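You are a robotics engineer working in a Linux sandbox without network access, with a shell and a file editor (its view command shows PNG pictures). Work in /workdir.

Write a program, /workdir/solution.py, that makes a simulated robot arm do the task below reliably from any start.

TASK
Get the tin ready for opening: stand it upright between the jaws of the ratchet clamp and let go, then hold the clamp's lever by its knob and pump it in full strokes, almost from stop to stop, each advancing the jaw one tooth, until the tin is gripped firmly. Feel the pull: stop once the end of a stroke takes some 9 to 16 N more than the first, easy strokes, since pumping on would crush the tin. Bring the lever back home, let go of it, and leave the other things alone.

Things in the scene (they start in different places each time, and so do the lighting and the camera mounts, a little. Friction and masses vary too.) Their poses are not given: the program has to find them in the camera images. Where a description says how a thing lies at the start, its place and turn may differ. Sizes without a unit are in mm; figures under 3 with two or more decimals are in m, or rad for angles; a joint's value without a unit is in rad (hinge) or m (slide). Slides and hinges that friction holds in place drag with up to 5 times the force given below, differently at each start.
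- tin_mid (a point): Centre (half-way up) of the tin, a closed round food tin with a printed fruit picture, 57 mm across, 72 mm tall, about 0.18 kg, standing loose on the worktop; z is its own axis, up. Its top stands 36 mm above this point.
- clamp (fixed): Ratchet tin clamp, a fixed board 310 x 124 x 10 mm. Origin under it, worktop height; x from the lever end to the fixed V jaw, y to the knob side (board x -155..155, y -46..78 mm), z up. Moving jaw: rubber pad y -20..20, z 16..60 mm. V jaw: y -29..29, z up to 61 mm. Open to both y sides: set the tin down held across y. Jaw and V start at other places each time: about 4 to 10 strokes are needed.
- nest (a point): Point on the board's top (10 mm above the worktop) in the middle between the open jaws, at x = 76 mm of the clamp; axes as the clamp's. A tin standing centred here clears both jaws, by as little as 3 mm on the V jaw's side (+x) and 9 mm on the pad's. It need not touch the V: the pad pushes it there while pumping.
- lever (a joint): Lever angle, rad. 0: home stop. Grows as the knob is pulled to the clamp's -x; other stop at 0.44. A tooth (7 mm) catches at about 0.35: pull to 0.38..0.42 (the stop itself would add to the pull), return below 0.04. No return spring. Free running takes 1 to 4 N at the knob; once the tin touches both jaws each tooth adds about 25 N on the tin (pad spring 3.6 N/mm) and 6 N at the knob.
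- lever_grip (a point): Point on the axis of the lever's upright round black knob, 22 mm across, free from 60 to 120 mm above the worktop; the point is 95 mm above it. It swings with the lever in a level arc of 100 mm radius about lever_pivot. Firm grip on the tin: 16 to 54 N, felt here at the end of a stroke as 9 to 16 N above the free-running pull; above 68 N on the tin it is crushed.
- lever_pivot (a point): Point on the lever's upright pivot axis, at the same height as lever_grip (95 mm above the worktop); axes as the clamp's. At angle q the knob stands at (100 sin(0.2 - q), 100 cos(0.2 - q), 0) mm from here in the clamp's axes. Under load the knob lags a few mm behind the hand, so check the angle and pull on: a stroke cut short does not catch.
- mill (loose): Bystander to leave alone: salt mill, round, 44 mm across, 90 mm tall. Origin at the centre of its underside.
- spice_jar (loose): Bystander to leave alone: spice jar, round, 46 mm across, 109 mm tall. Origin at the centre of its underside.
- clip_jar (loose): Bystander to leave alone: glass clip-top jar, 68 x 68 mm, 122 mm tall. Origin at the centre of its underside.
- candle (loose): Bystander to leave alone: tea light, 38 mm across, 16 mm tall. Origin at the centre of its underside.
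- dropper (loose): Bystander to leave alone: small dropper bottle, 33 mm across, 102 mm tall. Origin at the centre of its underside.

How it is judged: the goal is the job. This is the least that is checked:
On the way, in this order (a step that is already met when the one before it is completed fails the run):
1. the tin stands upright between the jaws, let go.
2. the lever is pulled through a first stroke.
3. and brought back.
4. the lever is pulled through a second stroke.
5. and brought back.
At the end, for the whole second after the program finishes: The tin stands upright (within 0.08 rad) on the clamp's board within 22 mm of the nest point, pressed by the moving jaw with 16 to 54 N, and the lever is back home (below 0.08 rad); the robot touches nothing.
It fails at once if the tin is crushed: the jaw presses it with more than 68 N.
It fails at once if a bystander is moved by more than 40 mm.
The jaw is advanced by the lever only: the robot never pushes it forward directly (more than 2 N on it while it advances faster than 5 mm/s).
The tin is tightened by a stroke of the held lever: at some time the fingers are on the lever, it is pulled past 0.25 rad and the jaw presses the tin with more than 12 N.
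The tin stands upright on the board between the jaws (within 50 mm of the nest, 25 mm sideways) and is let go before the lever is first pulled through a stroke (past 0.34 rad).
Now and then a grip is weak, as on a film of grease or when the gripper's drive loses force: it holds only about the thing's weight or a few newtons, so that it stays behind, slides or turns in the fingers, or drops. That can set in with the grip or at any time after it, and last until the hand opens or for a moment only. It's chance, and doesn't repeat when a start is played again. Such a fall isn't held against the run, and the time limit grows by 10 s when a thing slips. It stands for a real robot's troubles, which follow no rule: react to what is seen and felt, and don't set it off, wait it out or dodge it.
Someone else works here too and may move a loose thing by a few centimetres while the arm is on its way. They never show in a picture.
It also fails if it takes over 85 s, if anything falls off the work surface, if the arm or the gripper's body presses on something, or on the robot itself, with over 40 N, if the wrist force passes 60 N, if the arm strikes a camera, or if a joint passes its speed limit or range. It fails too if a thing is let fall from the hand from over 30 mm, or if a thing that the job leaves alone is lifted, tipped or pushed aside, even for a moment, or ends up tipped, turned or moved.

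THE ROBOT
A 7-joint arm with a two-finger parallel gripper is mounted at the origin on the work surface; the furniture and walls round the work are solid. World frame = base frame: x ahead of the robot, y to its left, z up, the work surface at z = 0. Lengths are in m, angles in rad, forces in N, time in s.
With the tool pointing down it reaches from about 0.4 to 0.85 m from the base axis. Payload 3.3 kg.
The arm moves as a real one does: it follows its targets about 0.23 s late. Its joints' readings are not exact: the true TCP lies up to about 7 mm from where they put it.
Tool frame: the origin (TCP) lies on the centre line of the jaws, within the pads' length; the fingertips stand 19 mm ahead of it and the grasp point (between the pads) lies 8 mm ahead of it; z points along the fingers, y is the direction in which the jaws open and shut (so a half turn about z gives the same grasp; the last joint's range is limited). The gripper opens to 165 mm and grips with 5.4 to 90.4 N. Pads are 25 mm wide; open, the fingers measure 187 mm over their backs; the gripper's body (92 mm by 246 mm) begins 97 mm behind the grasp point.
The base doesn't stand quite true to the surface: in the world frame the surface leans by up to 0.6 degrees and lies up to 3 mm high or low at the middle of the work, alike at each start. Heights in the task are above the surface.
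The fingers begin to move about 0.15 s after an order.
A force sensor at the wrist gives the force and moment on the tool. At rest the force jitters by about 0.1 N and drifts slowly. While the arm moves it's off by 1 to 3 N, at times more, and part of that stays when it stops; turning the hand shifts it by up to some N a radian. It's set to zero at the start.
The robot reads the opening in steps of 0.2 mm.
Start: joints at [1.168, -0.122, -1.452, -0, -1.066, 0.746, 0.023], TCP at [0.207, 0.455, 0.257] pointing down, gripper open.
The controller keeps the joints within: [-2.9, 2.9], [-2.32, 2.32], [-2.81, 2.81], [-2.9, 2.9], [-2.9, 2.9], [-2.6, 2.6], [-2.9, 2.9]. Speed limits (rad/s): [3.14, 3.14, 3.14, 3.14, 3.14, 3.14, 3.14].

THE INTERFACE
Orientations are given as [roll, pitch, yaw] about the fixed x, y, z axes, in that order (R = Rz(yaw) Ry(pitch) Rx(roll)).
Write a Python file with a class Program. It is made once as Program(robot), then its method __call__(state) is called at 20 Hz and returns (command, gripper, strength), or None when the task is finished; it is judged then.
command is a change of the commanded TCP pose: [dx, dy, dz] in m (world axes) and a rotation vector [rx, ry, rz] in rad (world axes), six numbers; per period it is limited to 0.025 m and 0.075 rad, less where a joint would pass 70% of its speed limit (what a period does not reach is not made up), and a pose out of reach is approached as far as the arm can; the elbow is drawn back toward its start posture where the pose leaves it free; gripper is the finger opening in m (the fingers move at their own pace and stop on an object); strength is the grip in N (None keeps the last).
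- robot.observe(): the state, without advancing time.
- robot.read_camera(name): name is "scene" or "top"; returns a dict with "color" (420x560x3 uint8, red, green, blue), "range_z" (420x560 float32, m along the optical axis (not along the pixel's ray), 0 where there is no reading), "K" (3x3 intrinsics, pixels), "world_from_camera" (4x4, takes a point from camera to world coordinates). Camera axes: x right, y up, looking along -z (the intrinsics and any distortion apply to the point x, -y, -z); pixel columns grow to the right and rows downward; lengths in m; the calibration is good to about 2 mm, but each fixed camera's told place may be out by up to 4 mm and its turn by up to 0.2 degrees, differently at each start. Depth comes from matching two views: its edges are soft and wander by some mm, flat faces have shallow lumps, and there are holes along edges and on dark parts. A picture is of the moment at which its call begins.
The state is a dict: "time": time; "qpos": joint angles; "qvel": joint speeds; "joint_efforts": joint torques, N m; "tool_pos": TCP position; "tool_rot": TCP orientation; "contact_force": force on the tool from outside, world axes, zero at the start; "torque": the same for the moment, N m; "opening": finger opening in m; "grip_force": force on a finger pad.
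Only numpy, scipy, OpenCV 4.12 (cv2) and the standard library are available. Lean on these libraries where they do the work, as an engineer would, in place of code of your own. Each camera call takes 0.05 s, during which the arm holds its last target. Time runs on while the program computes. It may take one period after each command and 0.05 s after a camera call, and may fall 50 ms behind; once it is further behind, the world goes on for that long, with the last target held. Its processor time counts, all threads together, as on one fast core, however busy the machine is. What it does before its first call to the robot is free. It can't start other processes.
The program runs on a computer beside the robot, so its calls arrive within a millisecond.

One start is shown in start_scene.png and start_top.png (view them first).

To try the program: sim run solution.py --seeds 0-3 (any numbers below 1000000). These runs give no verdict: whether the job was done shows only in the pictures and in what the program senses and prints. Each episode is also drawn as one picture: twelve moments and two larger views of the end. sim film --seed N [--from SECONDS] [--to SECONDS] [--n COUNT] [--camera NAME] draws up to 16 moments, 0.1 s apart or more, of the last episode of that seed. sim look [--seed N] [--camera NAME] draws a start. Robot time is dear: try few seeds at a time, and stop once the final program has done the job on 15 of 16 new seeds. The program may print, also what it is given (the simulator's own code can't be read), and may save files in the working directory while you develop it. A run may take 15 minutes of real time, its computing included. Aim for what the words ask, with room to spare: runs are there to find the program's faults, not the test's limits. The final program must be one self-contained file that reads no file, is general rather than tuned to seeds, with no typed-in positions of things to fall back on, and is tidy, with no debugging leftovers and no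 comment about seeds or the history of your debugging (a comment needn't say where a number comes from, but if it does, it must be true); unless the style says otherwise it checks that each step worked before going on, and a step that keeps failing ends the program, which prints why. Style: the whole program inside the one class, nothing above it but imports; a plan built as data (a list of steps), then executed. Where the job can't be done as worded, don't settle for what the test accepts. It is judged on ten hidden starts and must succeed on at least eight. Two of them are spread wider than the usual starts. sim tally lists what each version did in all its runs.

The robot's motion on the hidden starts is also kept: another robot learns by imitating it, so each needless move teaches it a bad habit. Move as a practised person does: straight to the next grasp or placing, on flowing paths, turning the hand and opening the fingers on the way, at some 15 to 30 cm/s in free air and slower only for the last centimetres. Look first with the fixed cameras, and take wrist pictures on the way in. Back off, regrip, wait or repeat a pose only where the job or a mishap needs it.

View /workdir/start_scene.png

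View /workdir/start_top.png

```bash
cd /workdir; ls -la; sim --help; sim run --help; sim look --help; sim film --help; nproc; python3 -c "import cv2,scipy,numpy;print(cv2.__version__,scipy.__version__,numpy.__version__)"; python3 -c "import matplotlib"
```

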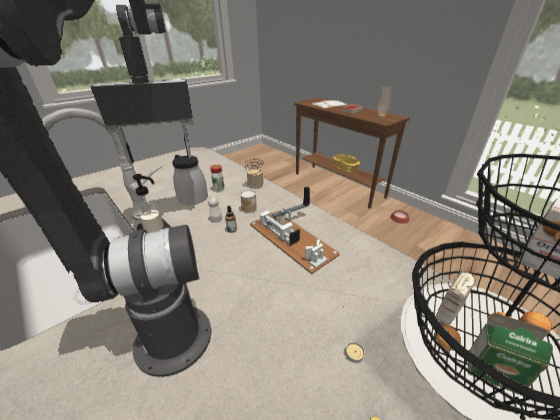

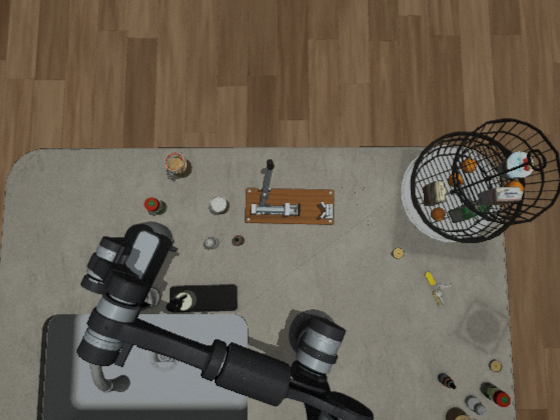

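```text
total 760
drwxr-xr-x  3 agent agent   4096 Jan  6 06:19 .
drwxr-xr-x 23 root  root    4096 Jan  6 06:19 ..
drwxr-xr-x  2 agent agent   4096 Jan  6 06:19 pics
-rw-r--r--  1 agent agent 395167 Jan  1  1970 start_scene.png
-rw-r--r--  1 agent agent 364611 Jan  1  1970 start_top.png
usage: sim [-h] {run,look,film,tally} ...

positional arguments:
  {run,look,film,tally}

options:
  -h, --help            show this help message and exit
usage: sim run [-h] [--seeds SEEDS] [--film] program

positional arguments:
  program

options:
  -h, --help     show this help message and exit
  --seeds SEEDS
  --film
usage: sim look [-h] [--seed SEED] [--camera CAMERA]

options:
  -h, --help       show this help message and exit
  --seed SEED
  --camera CAMERA
usage: sim film [-h] [--seed SEED] [--from START] [--to STOP] [--n N]
                [--camera CAMERA]

options:
  -h, --help       show this help message and exit
  --seed SEED
  --from START
  --to STOP
  --n N
  --camera CAMERA
4
4.12.0 1.16.1 2.3.5
Traceback (most recent call last):
  File "<string>", line 1, in <module>
    import matplotlib
ModuleNotFoundError: No module named 'matplotlib'
```

```bash
cd /workdir; mkdir -p data; cat > cap.py <<'E'
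import numpy as np, pickle, time, os
class Program:
    def __init__(s, robot):
        s.r=robot
        d={'state':robot.observe()}
        for n in ('scene','top'):
            d[n]=robot.read_camera(n)
        for n in ('scene','top'):
            d[n+'2']=robot.read_camera(n)
        i=len(os.listdir('/workdir/data'))
        pickle.dump(d,open('/workdir/data/s%d.pkl'%i,'wb'))
        print(i,d['state'], [a for a in dir(robot) if a[0]!='_'])
        if i==0:
          for n in ('scene','top'): print(d[n]['K'],d[n]['world_from_camera'],d[n].keys())
    def __call__(s,st): return None
E
time sim run cap.py --seeds 0; ls data pics
```

```text
seed 0: ran (1.5 s)
  peaks (forces smoothed over 0.04 s; joint_speed as a share of its limit): {'wrist_N': 0.11, 'joint_speed': 0.0}
  printed:
    0 {'time': 0.0, 'qpos': array([ 1.16802298, -0.12010995, -1.45449102,  0.00176917, -1.06715325,
            0.74380746,  0.02325352]), 'qvel': array([-0.00136699, -0.00040224, -0.00334364,  0.00015335,  0.00083015,
            0.00467392,  0.00031861]), 'joint_efforts': array([  1.71910183, -22.89046904,  26.59165062,  -1.17686876,
             2.41988682,   0.1583571 ,   0.02676394]), 'tool_pos': array([0.20561232, 0.45506363, 0.25485735]), 'tool_rot': array([ 3.13996031, -0.00378773, -1.9964025 ]), 'contact_force': array([0., 0., 0.]), 'torque': array([-0.00409371, -0.00264797, -0.0061576 ]), 'grip_force': 0.0, 'opening': 0.16516799999999998} ['IKError', 'observe', 'read_camera']
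    [[279.00223548   0.         283.3890827 ]
     [  0.         279.00223548 210.11355984]
     [  0.           0.           1.        ]] [[ 0.73077688  0.40198649 -0.55169921 -0.05148252]
     [-0.68196056  0.39451413 -0.61586395 -0.43940309]
     [-0.02991585  0.82629623  0.56244073  0.55971801]
     [ 0.          0.          0.          1.        ]] dict_keys(['color', 'range_z', 'K', 'world_from_camera'])
    [[404.66436766   0.         283.09640113]
     [  0.         404.66436766 208.73567142]
     [  0.           0.           1.        ]] [[ 0.00408694  0.99335994 -0.11497534  0.29429919]
     [-0.99996885  0.00328338 -0.00717748  0.10733785]
     [-0.00675231  0.1150011   0.99334242  1.38660652]
     [ 0.          0.          0.          1.        ]] dict_keys(['color', 'range_z', 'K', 'world_from_camera'])
1 run
data:
s0.pkl

pics:

real	0m10.827s
user	0m0.026s
sys	0m0.007s
```

```bash
cd /workdir; sim run cap.py --seeds 1-11 | grep -E "seed|^ +[0-9]+ " | cut -c1-80; ls data pics .; cat > view.py <<'E'
import pickle,numpy as np,cv2
rows=[];rs=[]
for i in range(12):
    d=pickle.load(open(f'data/s{i}.pkl','rb'))
    rows.append(cv2.resize(d['top']['color'][110:320,110:410,::-1],None,fx=2,fy=2,interpolation=cv2.INTER_CUBIC))
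    rs.append(cv2.resize(d['scene']['color'][120:330,120:420,::-1],None,fx=2,fy=2,interpolation=cv2.INTER_CUBIC))
cv2.imwrite('t.png',np.vstack([np.hstack(rows[i:i+3]) for i in range(0,12,3)]))
cv2.imwrite('s.png',np.vstack([np.hstack(rs[i:i+3]) for i in range(0,12,3)]))
E
python3 view.py
```

View /workdir/t.png

View /workdir/s.png

```text
seed 1: ran (1.5 s)
    3 {'time': 0.0, 'qpos': array([ 1.16803158, -0.12010207, -1.45450302,  0.001
seed 2: ran (1.5 s)
    2 {'time': 0.0, 'qpos': array([ 1.16804316, -0.12010178, -1.45449749,  0.001
seed 3: ran (1.5 s)
    1 {'time': 0.0, 'qpos': array([ 1.16803482, -0.12010333, -1.45450608,  0.001
seed 4: ran (1.5 s)
    4 {'time': 0.0, 'qpos': array([ 1.16803361, -0.12010171, -1.45449992,  0.001
seed 5: ran (1.5 s)
    5 {'time': 0.0, 'qpos': array([ 1.16803547, -0.12011083, -1.45450215,  0.001
seed 6: ran (1.5 s)
    6 {'time': 0.0, 'qpos': array([ 1.16802221, -0.12011224, -1.45450246,  0.001
seed 7: ran (1.5 s)
    7 {'time': 0.0, 'qpos': array([ 1.16802536, -0.12010142, -1.4545043 ,  0.001
seed 8: ran (1.5 s)
    8 {'time': 0.0, 'qpos': array([ 1.16803213, -0.12010733, -1.45451779,  0.001
seed 9: ran (1.5 s)
    9 {'time': 0.0, 'qpos': array([ 1.16804248, -0.1201142 , -1.45448878,  0.001
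seed 10: ran (1.5 s)
    10 {'time': 0.0, 'qpos': array([ 1.16803147, -0.12009312, -1.45450227,  0.00
seed 11: ran (1.5 s)
    11 {'time': 0.0, 'qpos': array([ 1.16804198, -0.12010499, -1.45451438,  0.00
.:
cap.py
data
pics
start_scene.png
start_top.png

data:
s0.pkl
s1.pkl
s10.pkl
s11.pkl
s2.pkl
s3.pkl
s4.pkl
s5.pkl
s6.pkl
s7.pkl
s8.pkl
s9.pkl

pics:
```

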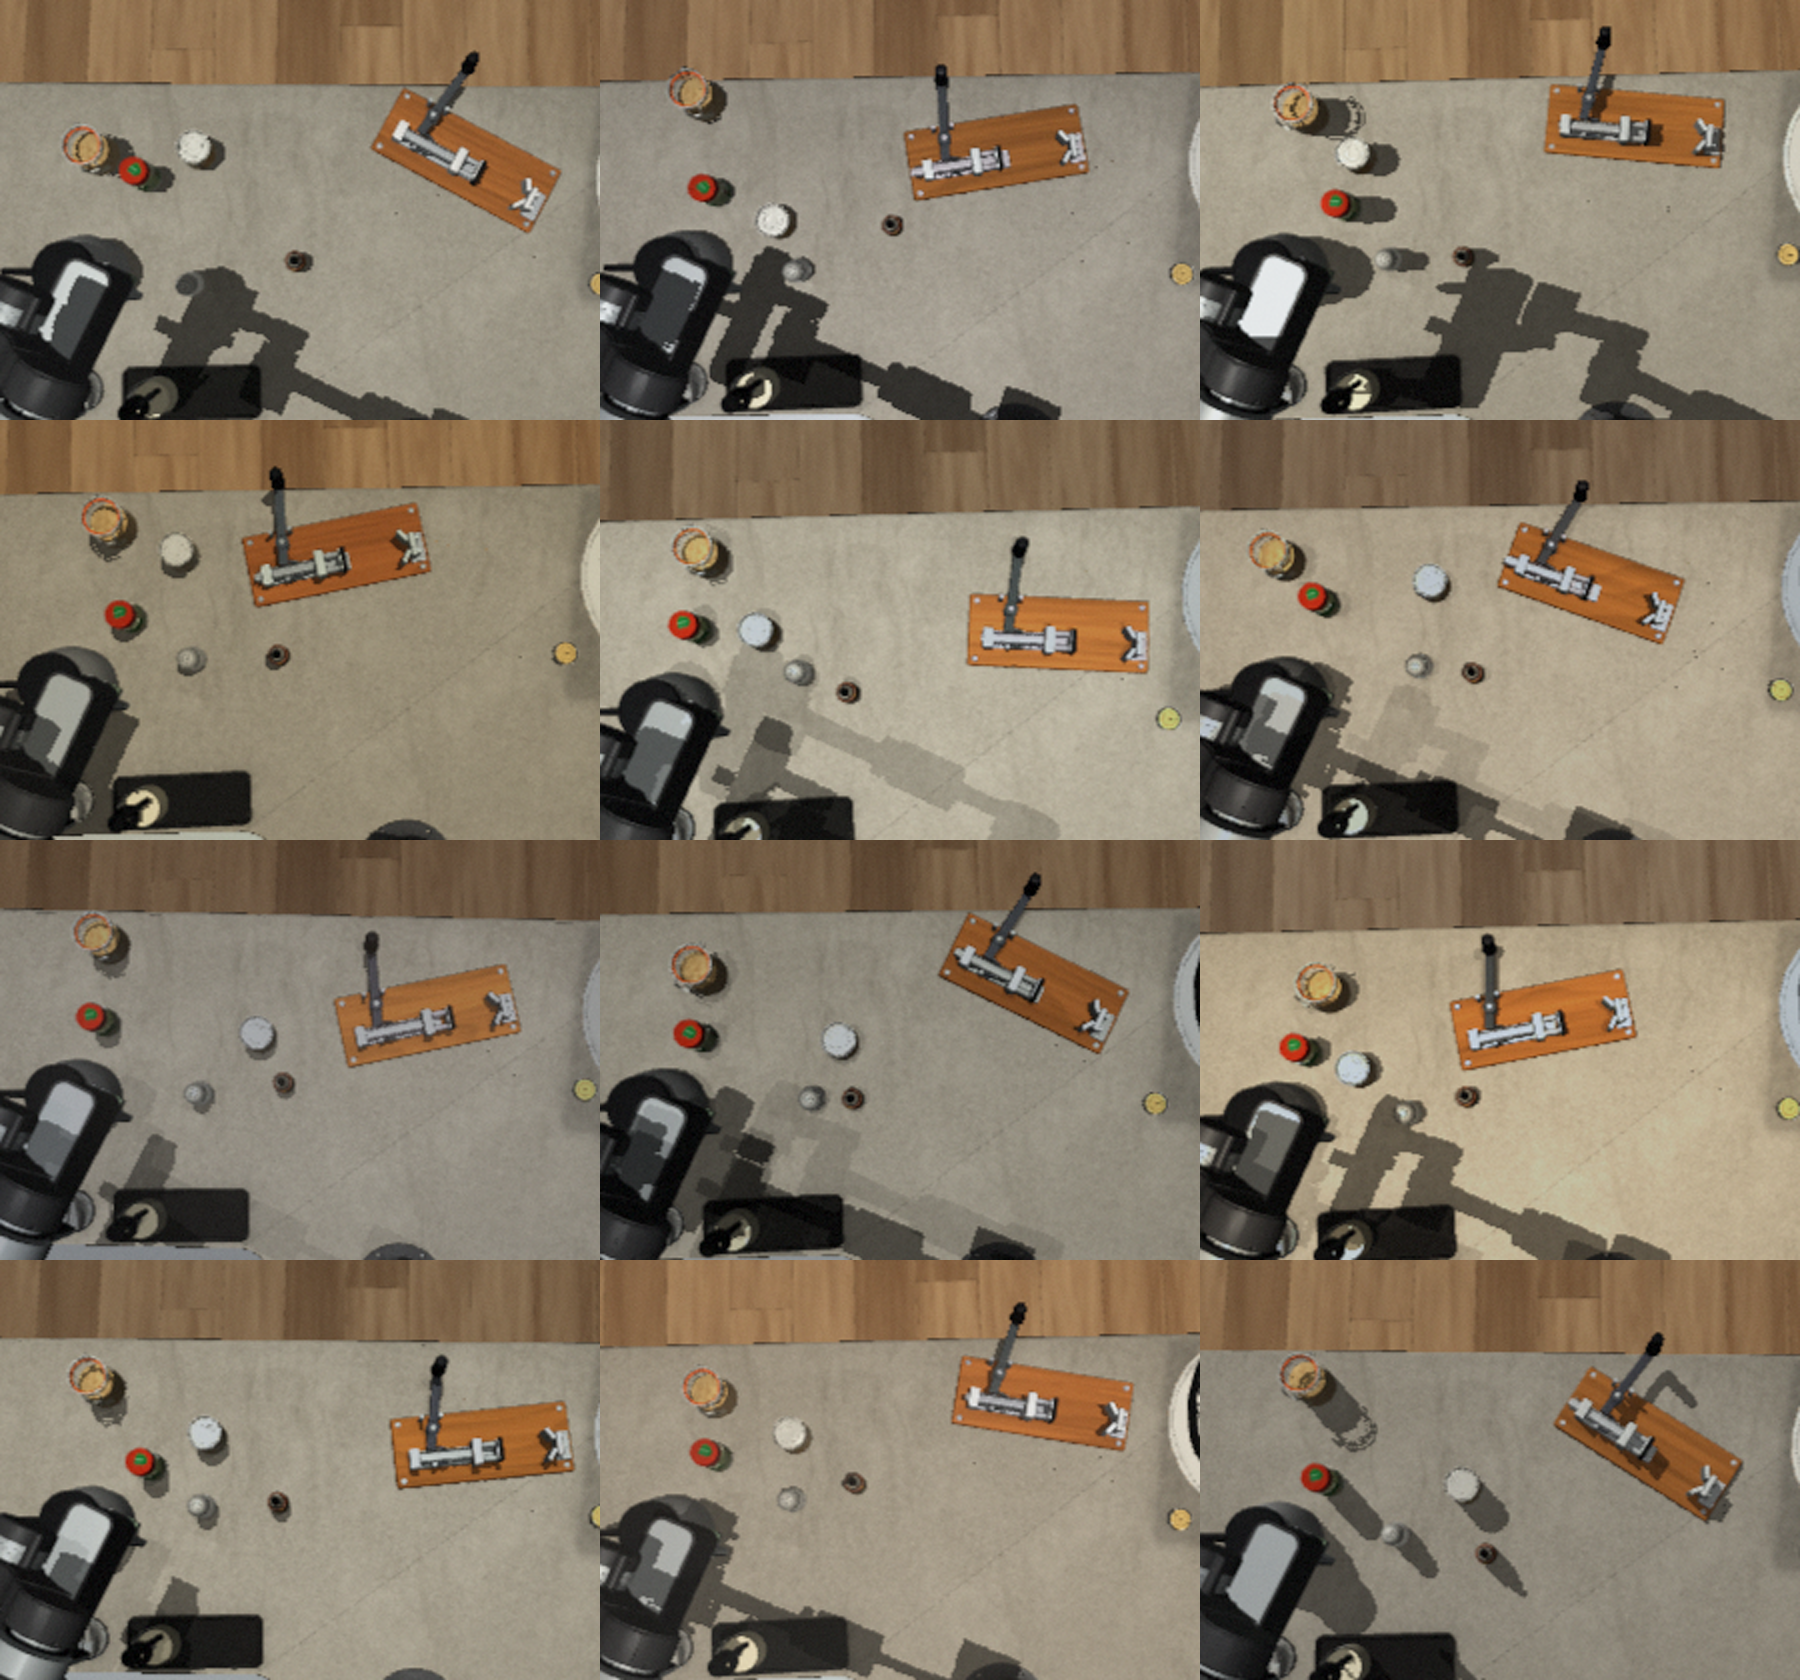

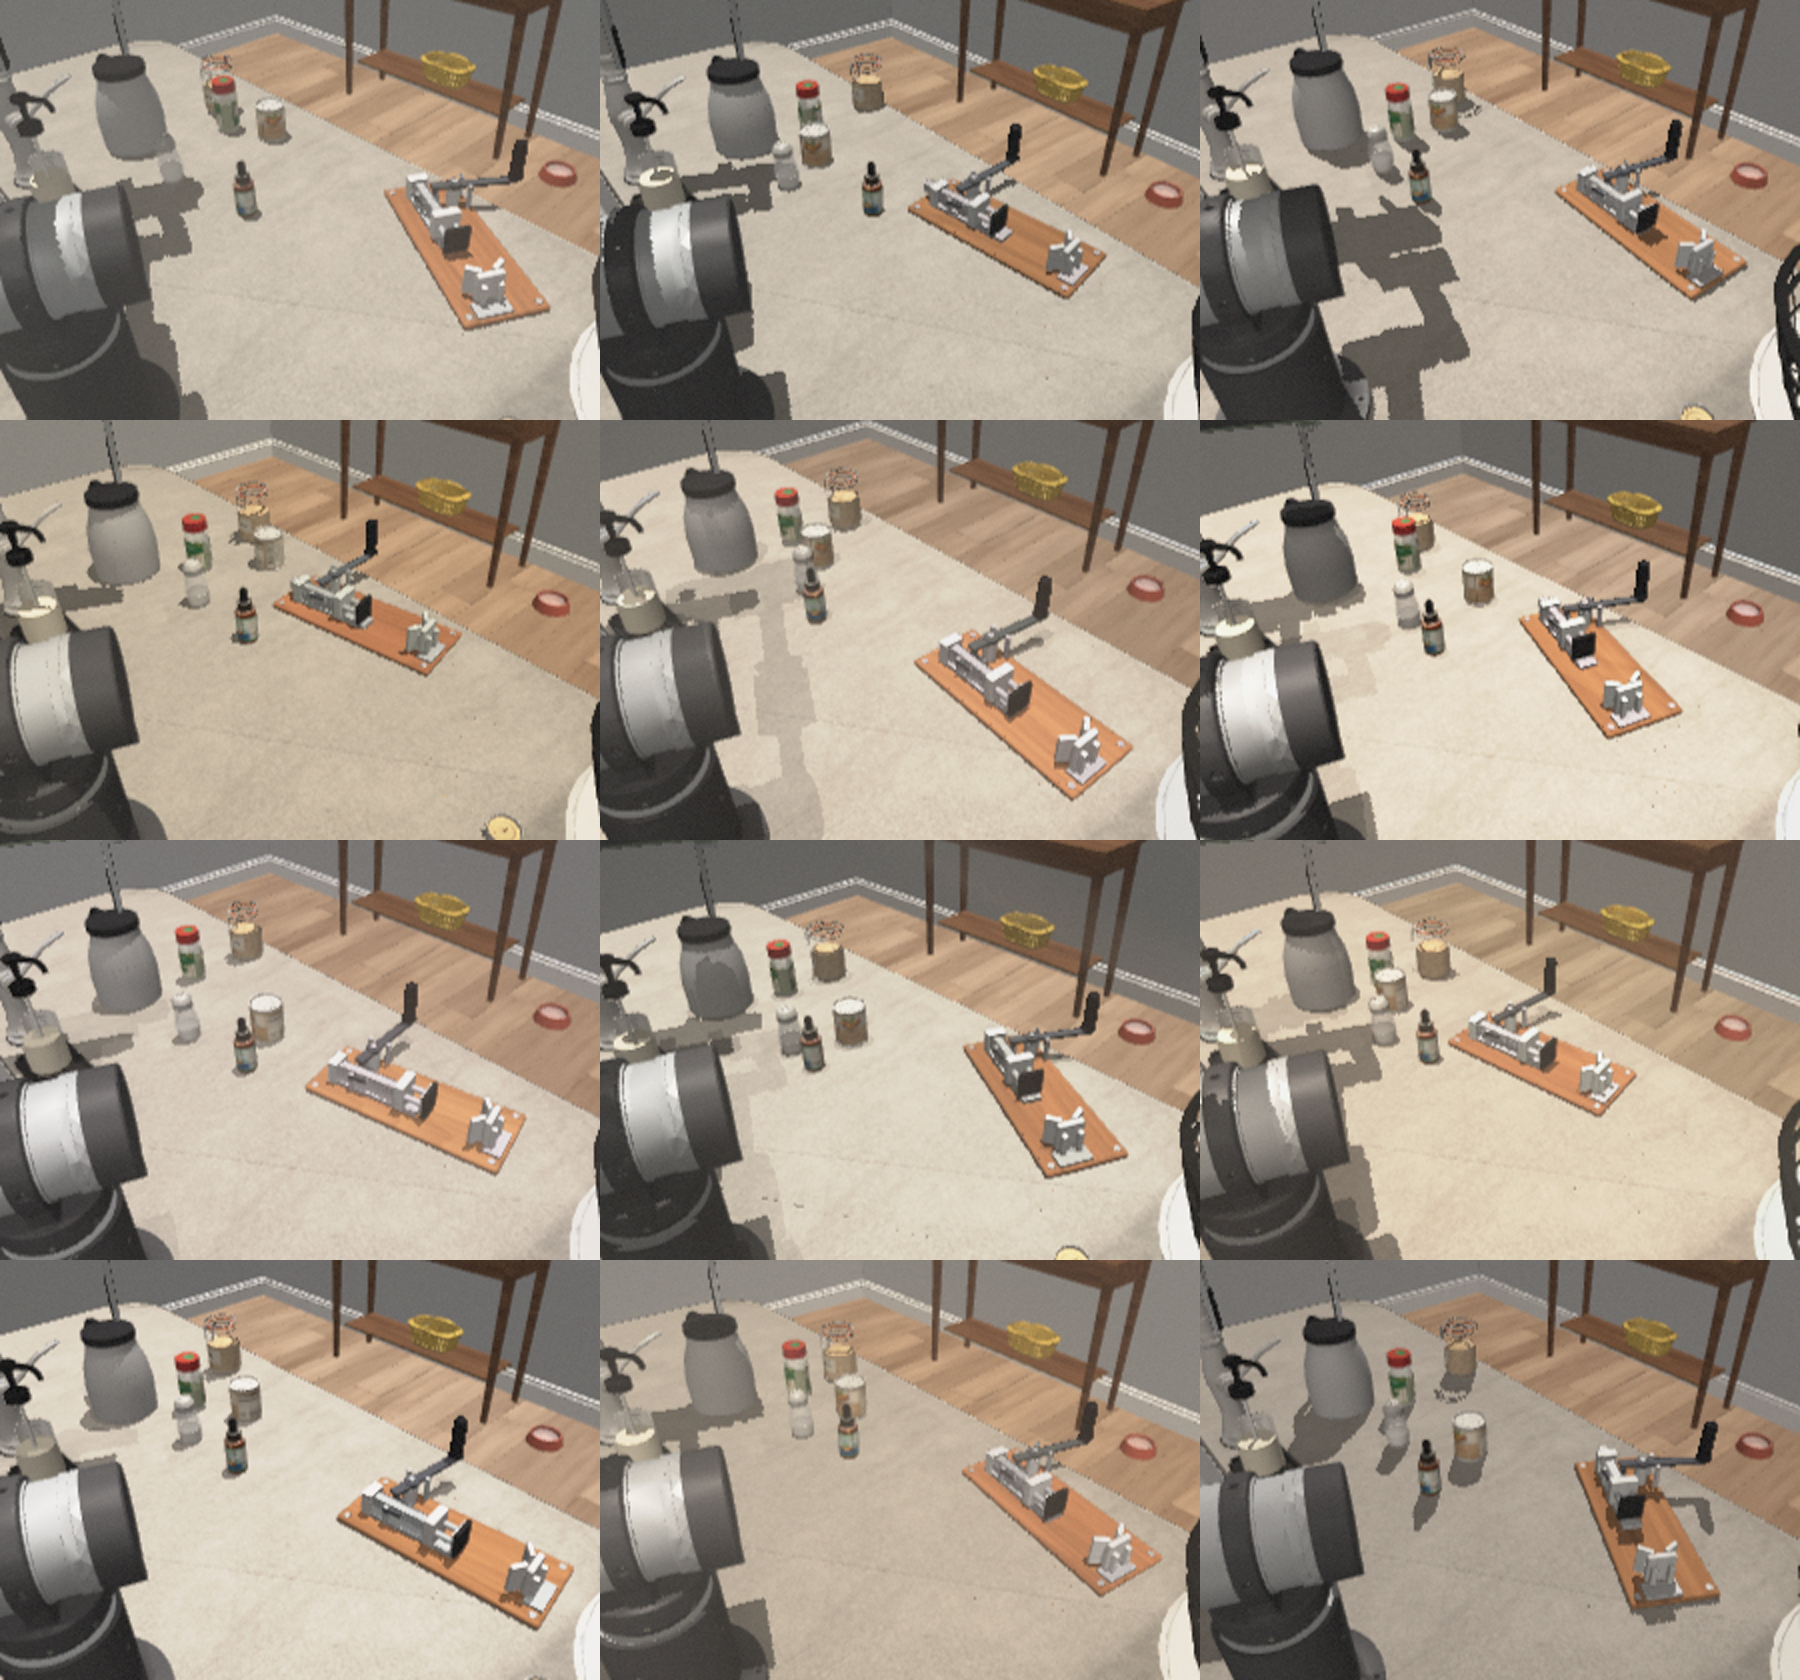

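```bash
cd /workdir; mv data/s1.pkl data/t; mv data/s3.pkl data/s1.pkl; mv data/t data/s3.pkl; cat > util.py <<'E'
import pickle,numpy as np,cv2
def load(i): return pickle.load(open(f'/workdir/data/s{i}.pkl','rb'))
def cloud(c):
    K=c['K'];z=c['range_z'];v,u=np.indices(z.shape)
    p=np.stack([(u-K[0,2])/K[0,0]*z,-(v-K[1,2])/K[1,1]*z,-z],-1)
    T=c['world_from_camera'];P=p@T[:3,:3].T+T[:3,3]
    P[z<=0]=np.nan
    return P
def cm(z,lo,hi):
    im=cv2.applyColorMap(np.clip(np.nan_to_num((z-lo)/(hi-lo))*255,0,255).astype(np.uint8),cv2.COLORMAP_TURBO); im[np.isnan(z)]=0; return im
def up(a,f,i=cv2.INTER_NEAREST): return cv2.resize(a,None,fx=f,fy=f,interpolation=i)
E
cat > v2.py <<'E'
from util import *
d=load(0)
o=[]
for n,sl in (('top',np.s_[125:275,120:410]),('scene',np.s_[140:290,130:420])):
    P=cloud(d[n])
    o.append(np.hstack([up(d[n]['color'][sl][...,::-1],3),up(cm(P[sl][...,2],-.01,.13),3)]))
o.append(np.hstack([cv2.resize(cm(cloud(d[n])[...,2],-.01,.01),(870,652)) for n in('top','scene')]))
cv2.imwrite('t.png',np.vstack(o))
P=cloud(d['top']);P2=cloud(d['top2'])
print(np.nanstd((P-P2)[160:260,250:400,2]), np.nanstd(P[230:290,280:380,2]))
for i in range(12):
  d=load(i);print(d['top']['K'][[0,0,1],[0,2,2]],d['top']['world_from_camera'][:3,3],d['scene']['world_from_camera'][:3,3])
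E
python3 v2.py
```

View /workdir/t.png

```text
0.004825812336506964 0.0037470919278573102
[404.66436766 283.09640113 208.73567142] [0.29429919 0.10733785 1.38660652] [-0.05148252 -0.43940309  0.55971801]
[404.66436766 283.09640113 208.73567142] [0.29655765 0.09591812 1.38361705] [-0.03619046 -0.42164357  0.56450376]
[404.66436766 283.09640113 208.73567142] [0.28099789 0.08911669 1.41014708] [-0.05553773 -0.44140722  0.57026401]
[404.66436766 283.09640113 208.73567142] [0.29649461 0.0886068  1.40552693] [-0.04664785 -0.43021947  0.57450783]
[404.66436766 283.09640113 208.73567142] [0.29834505 0.09443744 1.38108109] [-0.03997493 -0.41888977  0.58438308]
[404.66436766 283.09640113 208.73567142] [0.27204919 0.09472643 1.4104279 ] [-0.04554072 -0.41302709  0.56206619]
[404.66436766 283.09640113 208.73567142] [0.2807154  0.07550883 1.40975227] [-0.034303   -0.413441    0.58563116]
[404.66436766 283.09640113 208.73567142] [0.2983915  0.10593365 1.37991355] [-0.06487243 -0.4343703   0.55793441]
[404.66436766 283.09640113 208.73567142] [0.27099476 0.10222241 1.40038311] [-0.0675686  -0.42132722  0.58132327]
[404.66436766 283.09640113 208.73567142] [0.26839634 0.08885584 1.40633917] [-0.05372634 -0.40832765  0.56150621]
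[404.66436766 283.09640113 208.73567142] [0.2845003  0.0921692  1.41350757] [-0.06461869 -0.42005703  0.55926205]
[404.66436766 283.09640113 208.73567142] [0.2741457  0.09355052 1.38064205] [-0.06388104 -0.41639789  0.58232737]
```

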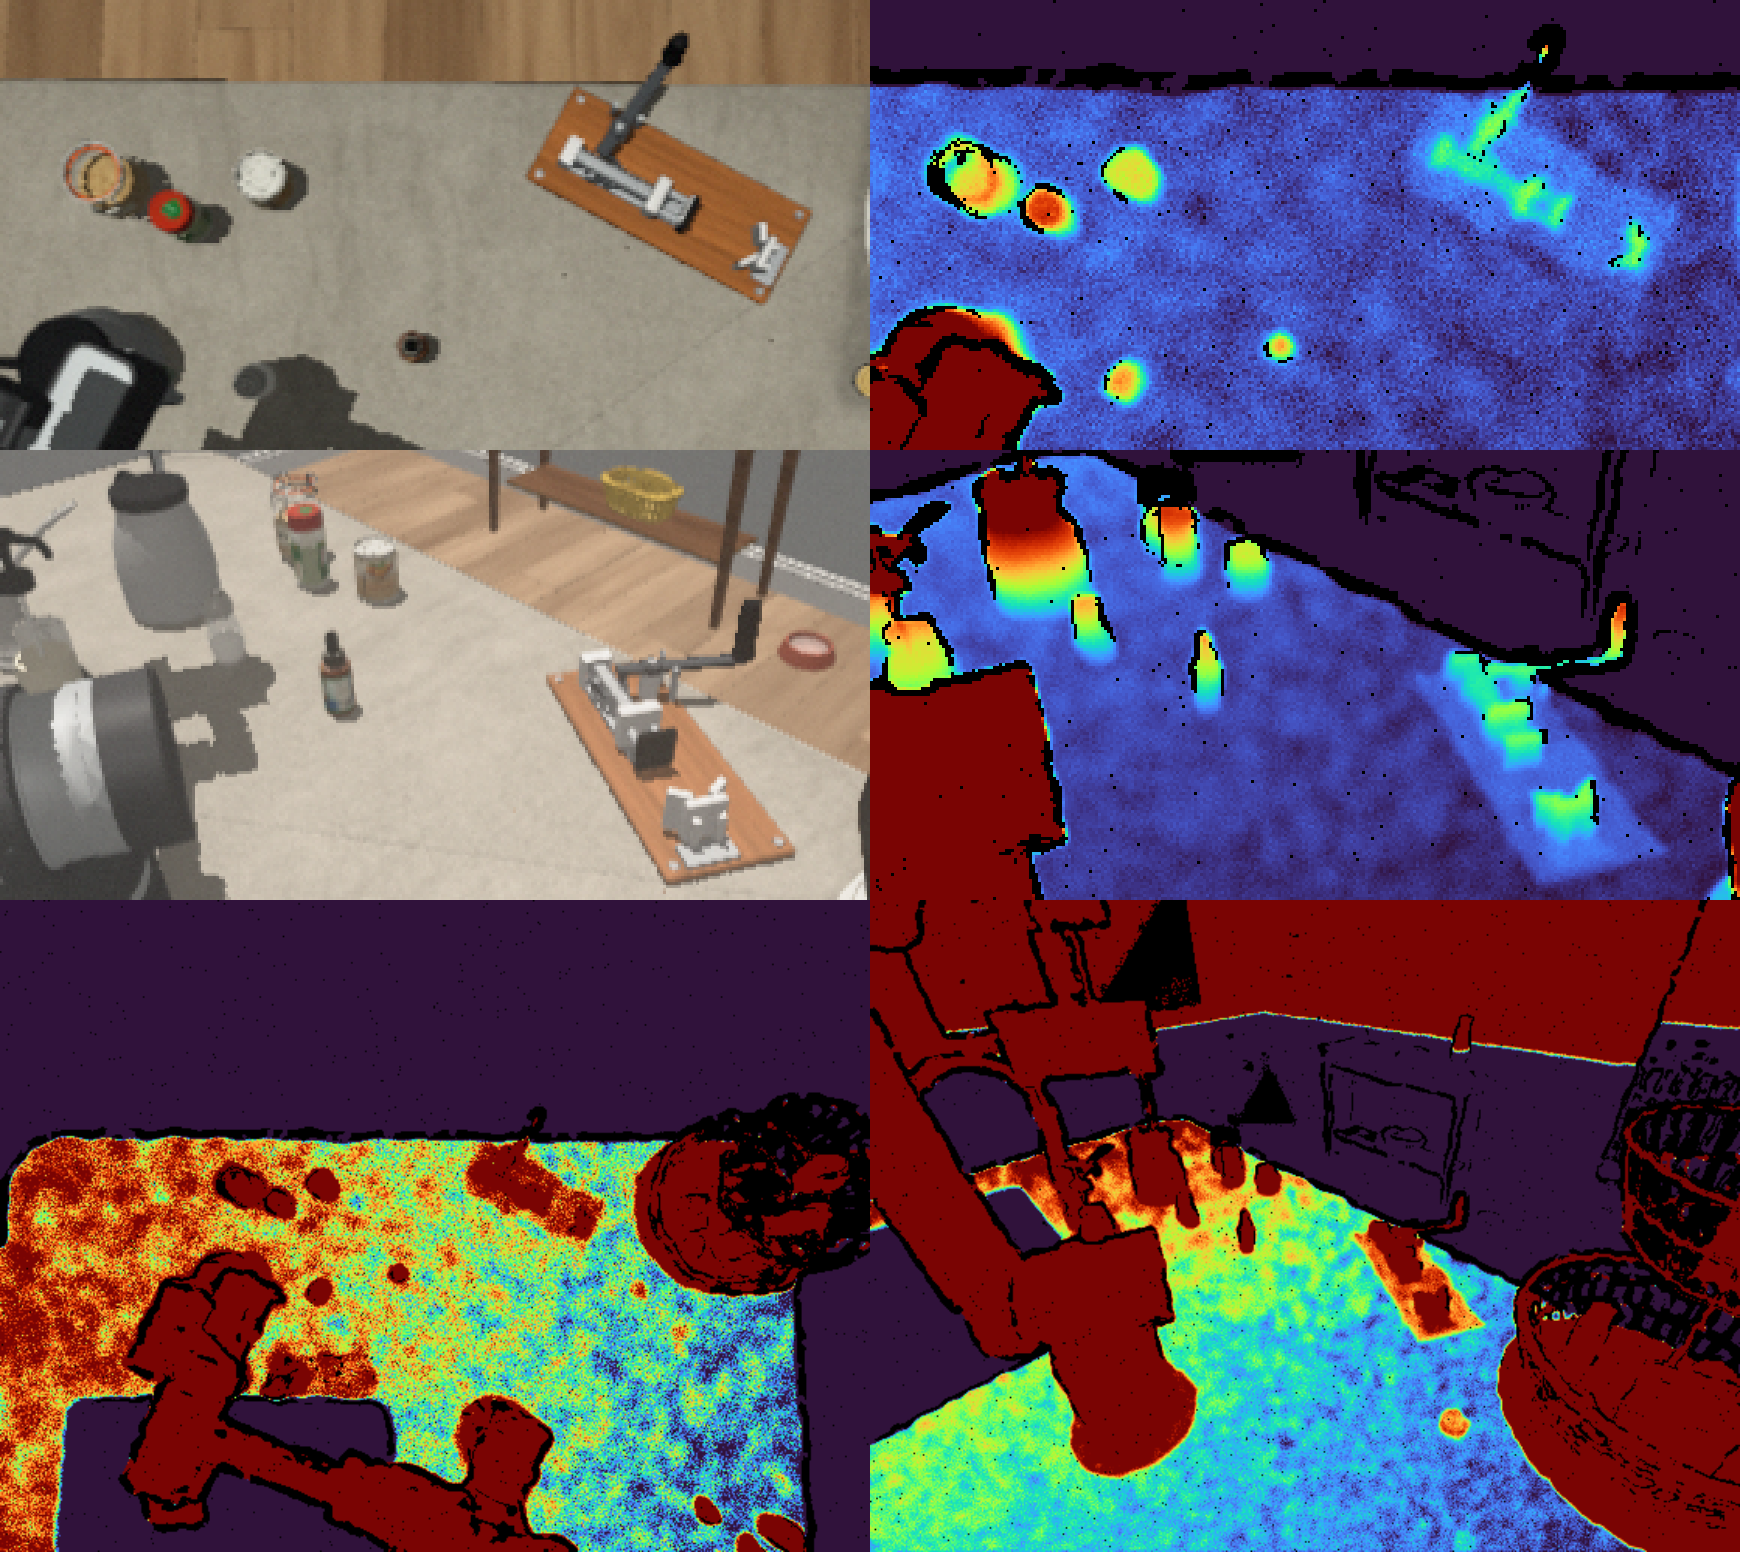

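```bash
cd /workdir; cat > v3.py <<'E'
from util import *
from scipy.optimize import least_squares
from scipy import ndimage as ni
def plane(P):
    Q=P[::3,::3].reshape(-1,3);Q=Q[np.isfinite(Q[:,0])]
    Q=Q[(abs(Q[:,2])<.02)&(Q[:,0]>.15)&(Q[:,0]<.8)&(abs(Q[:,1]-.1)<.5)]
    A=np.c_[Q[:,:2],np.ones(len(Q))];k=np.ones(len(Q),bool)
    for t in(.012,.008,.006,.006):
        c=np.linalg.lstsq(A[k],Q[k,2],rcond=None)[0];k=abs(A@c-Q[:,2])<t
    return c
def proj(c,X):
    T=c['world_from_camera'];p=(X-T[:3,3])@T[:3,:3];K=c['K']
    return np.stack([K[0,2]+K[0,0]*p[...,0]/-p[...,2],K[1,2]+K[1,1]*p[...,1]/p[...,2]],-1).astype(np.float32)
def rect(c,pl,pose,h,xs,ys,img=None):
    X,Y=np.meshgrid(xs,ys);x,y,a=pose
    wx=x+np.cos(a)*X-np.sin(a)*Y;wy=y+np.sin(a)*X+np.cos(a)*Y
    uv=proj(c,np.stack([wx,wy,pl[0]*wx+pl[1]*wy+pl[2]+h],-1))
    return cv2.remap(c['color'] if img is None else img,uv[...,0],uv[...,1],cv2.INTER_CUBIC)
def board(c,P,pl):
    H=P[...,2]-(P[...,0]*pl[0]+P[...,1]*pl[1]+pl[2])
    hsv=cv2.cvtColor(c['color'],cv2.COLOR_RGB2HSV)
    m=(hsv[...,1]>105)&(hsv[...,0]>5)&(hsv[...,0]<18)&(H>-.006)&(H<.03)
    l,n=ni.label(ni.binary_closing(m,iterations=2));k=np.argmax(np.bincount(l[m]));m&=l==k
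    v,u=np.nonzero(m);K=c['K'];T=c['world_from_camera']
    r=np.c_[(u-K[0,2])/K[0,0],-(v-K[1,2])/K[1,1],-np.ones(len(u))]@T[:3,:3].T;o=T[:3,3]
    nrm=np.array([-pl[0],-pl[1],1]);t=(pl[2]+.01-o@nrm)/(r@nrm);Q=o+r*t[:,None]
    (cx,cy),(w,h),a=cv2.minAreaRect((Q[:,:2]*1000).astype(np.float32))
    a=np.radians(a)
    if w<h:w,h,a=h,w,a+np.pi/2
    if np.sin(a)>0:a-=np.pi
    return np.array([cx/1e3+.016*np.sin(a),cy/1e3-.016*np.cos(a),a]),w,h
if __name__=='__main__':
  xs=np.arange(-.17,.17,.0005);ys=np.arange(.2,-.06,-.0005)
  acc={h:[] for h in(.01,.045,.06,.12)};pts=[];rows=[]
  for i in range(12):
    d=load(i);s=f'{i} '
    for n in('scene','top'):
        P=cloud(d[n]);pl=plane(P);pose,w,h=board(d[n],P,pl)
        s+=f'| {np.round(pl*1e3,1)} z{(pl@[.5,.1,1])*1e3:.1f} {np.round(pose*1e3,1)} {w:.0f} {h:.0f}'
    print(s)
    for h in acc: acc[h].append(rect(d['top'],pl,pose,h,xs,ys))
    rows.append(rect(d['top'],pl,pose,.06,xs[160:],ys[300:])[...,::-1])
  a=[np.mean(acc[h],0).astype(np.uint8)[...,::-1].copy() for h in acc]
  for im in a:
    for x in range(-160,170,20): cv2.line(im,((x+170)*2,0),((x+170)*2,8),(0,255,255));cv2.putText(im,str(x),((x+170)*2-12,20),0,.35,(0,255,255))
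    for y in range(-40,200,20): cv2.line(im,(0,(200-y)*2),(8,(200-y)*2),(0,255,255));cv2.putText(im,str(y),(10,(200-y)*2+4),0,.35,(0,255,255))
  cv2.imwrite('t.png',np.vstack([np.hstack(a[:2]),np.hstack(a[2:])]))
  cv2.imwrite('s.png',np.vstack([np.hstack(rows[i:i+3]) for i in range(0,12,3)]))
E
python3 v3.py
```

View /workdir/t.png

View /workdir/s.png

```text
0 | [ 0.1 12.3 -2.7] z-1.4 [  501.6   -83.9 -2068.6] 306 122| [ 4.1  8.3 -1.5] z1.4 [  507.    -78.8 -2064. ] 307 123
1 | [ 4.5 10.8 -8.9] z-5.6 [  518.3   104.1 -1386.4] 310 127| [ 6.6 10.8 -5.2] z-0.8 [  515.4   109.9 -1383.2] 309 124
2 | [ 4.5 11.5 -9.7] z-6.3 [  538.7   -50.3 -1690.2] 308 126| [ 6.9 10.6 -4.9] z-0.4 [  544.4   -51.2 -1691.6] 309 124
3 | [ 4.6  5.9 -5.7] z-2.8 [  493.5    16.9 -1421.9] 305 124| [ 2.6  6.  -3.4] z-1.5 [  497.9    17.1 -1421.5] 307 123
4 | [ 1.9  7.7 -3.7] z-2.0 [  412.2   -98.  -1642.3] 306 123| [-0.4  8.7 -2. ] z-1.3 [  412.6   -92.6 -1646.1] 306 123
5 | [ 2.9  7.5 -7.3] z-5.0 [  492.5    27.5 -1928.4] 309 124| [  1.1   7.7 -13. ] z-11.7 [  493.     28.6 -1932.3] 309 124
6 | [ 4.1  8.2 -2.4] z0.5 [  456.8   -48.  -1346.3] 304 124| [ 3.4  7.2 -6.1] z-3.7 [  460.6   -46.9 -1343.3] 308 123
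7 | [  3.4   8.3 -10.4] z-7.8 [  505.1   -65.  -2044.6] 309 123| [ 6.6  9.9 -1.8] z2.5 [  508.3   -62.3 -2042.5] 306 123
8 | [ 6.9  7.  -9.1] z-4.9 [  468.5    98.8 -1405.8] 308 125| [-0.5 10.5 -1.7] z-0.8 [  465.2    97.9 -1404.7] 309 124
9 | [ 4.1 11.7 -6. ] z-2.7 [  446.7  -116.5 -1458.4] 307 125| [ 2.7  7.6 -3.6] z-1.5 [  454.6  -115.1 -1459.1] 308 124
10 | [ 3.6 10.3 -2.4] z0.5 [  510.8   -89.3 -1758.5] 307 124| [  6.6  11.7 -10.5] z-6.0 [  515.6   -86.2 -1761.2] 309 124
11 | [ 1.2  7.8 -7.6] z-6.2 [  473.6   -58.5 -2131.1] 308 123| [ 0.2  7.9 -2.2] z-1.3 [  473.4   -56.4 -2134.7] 308 124
```

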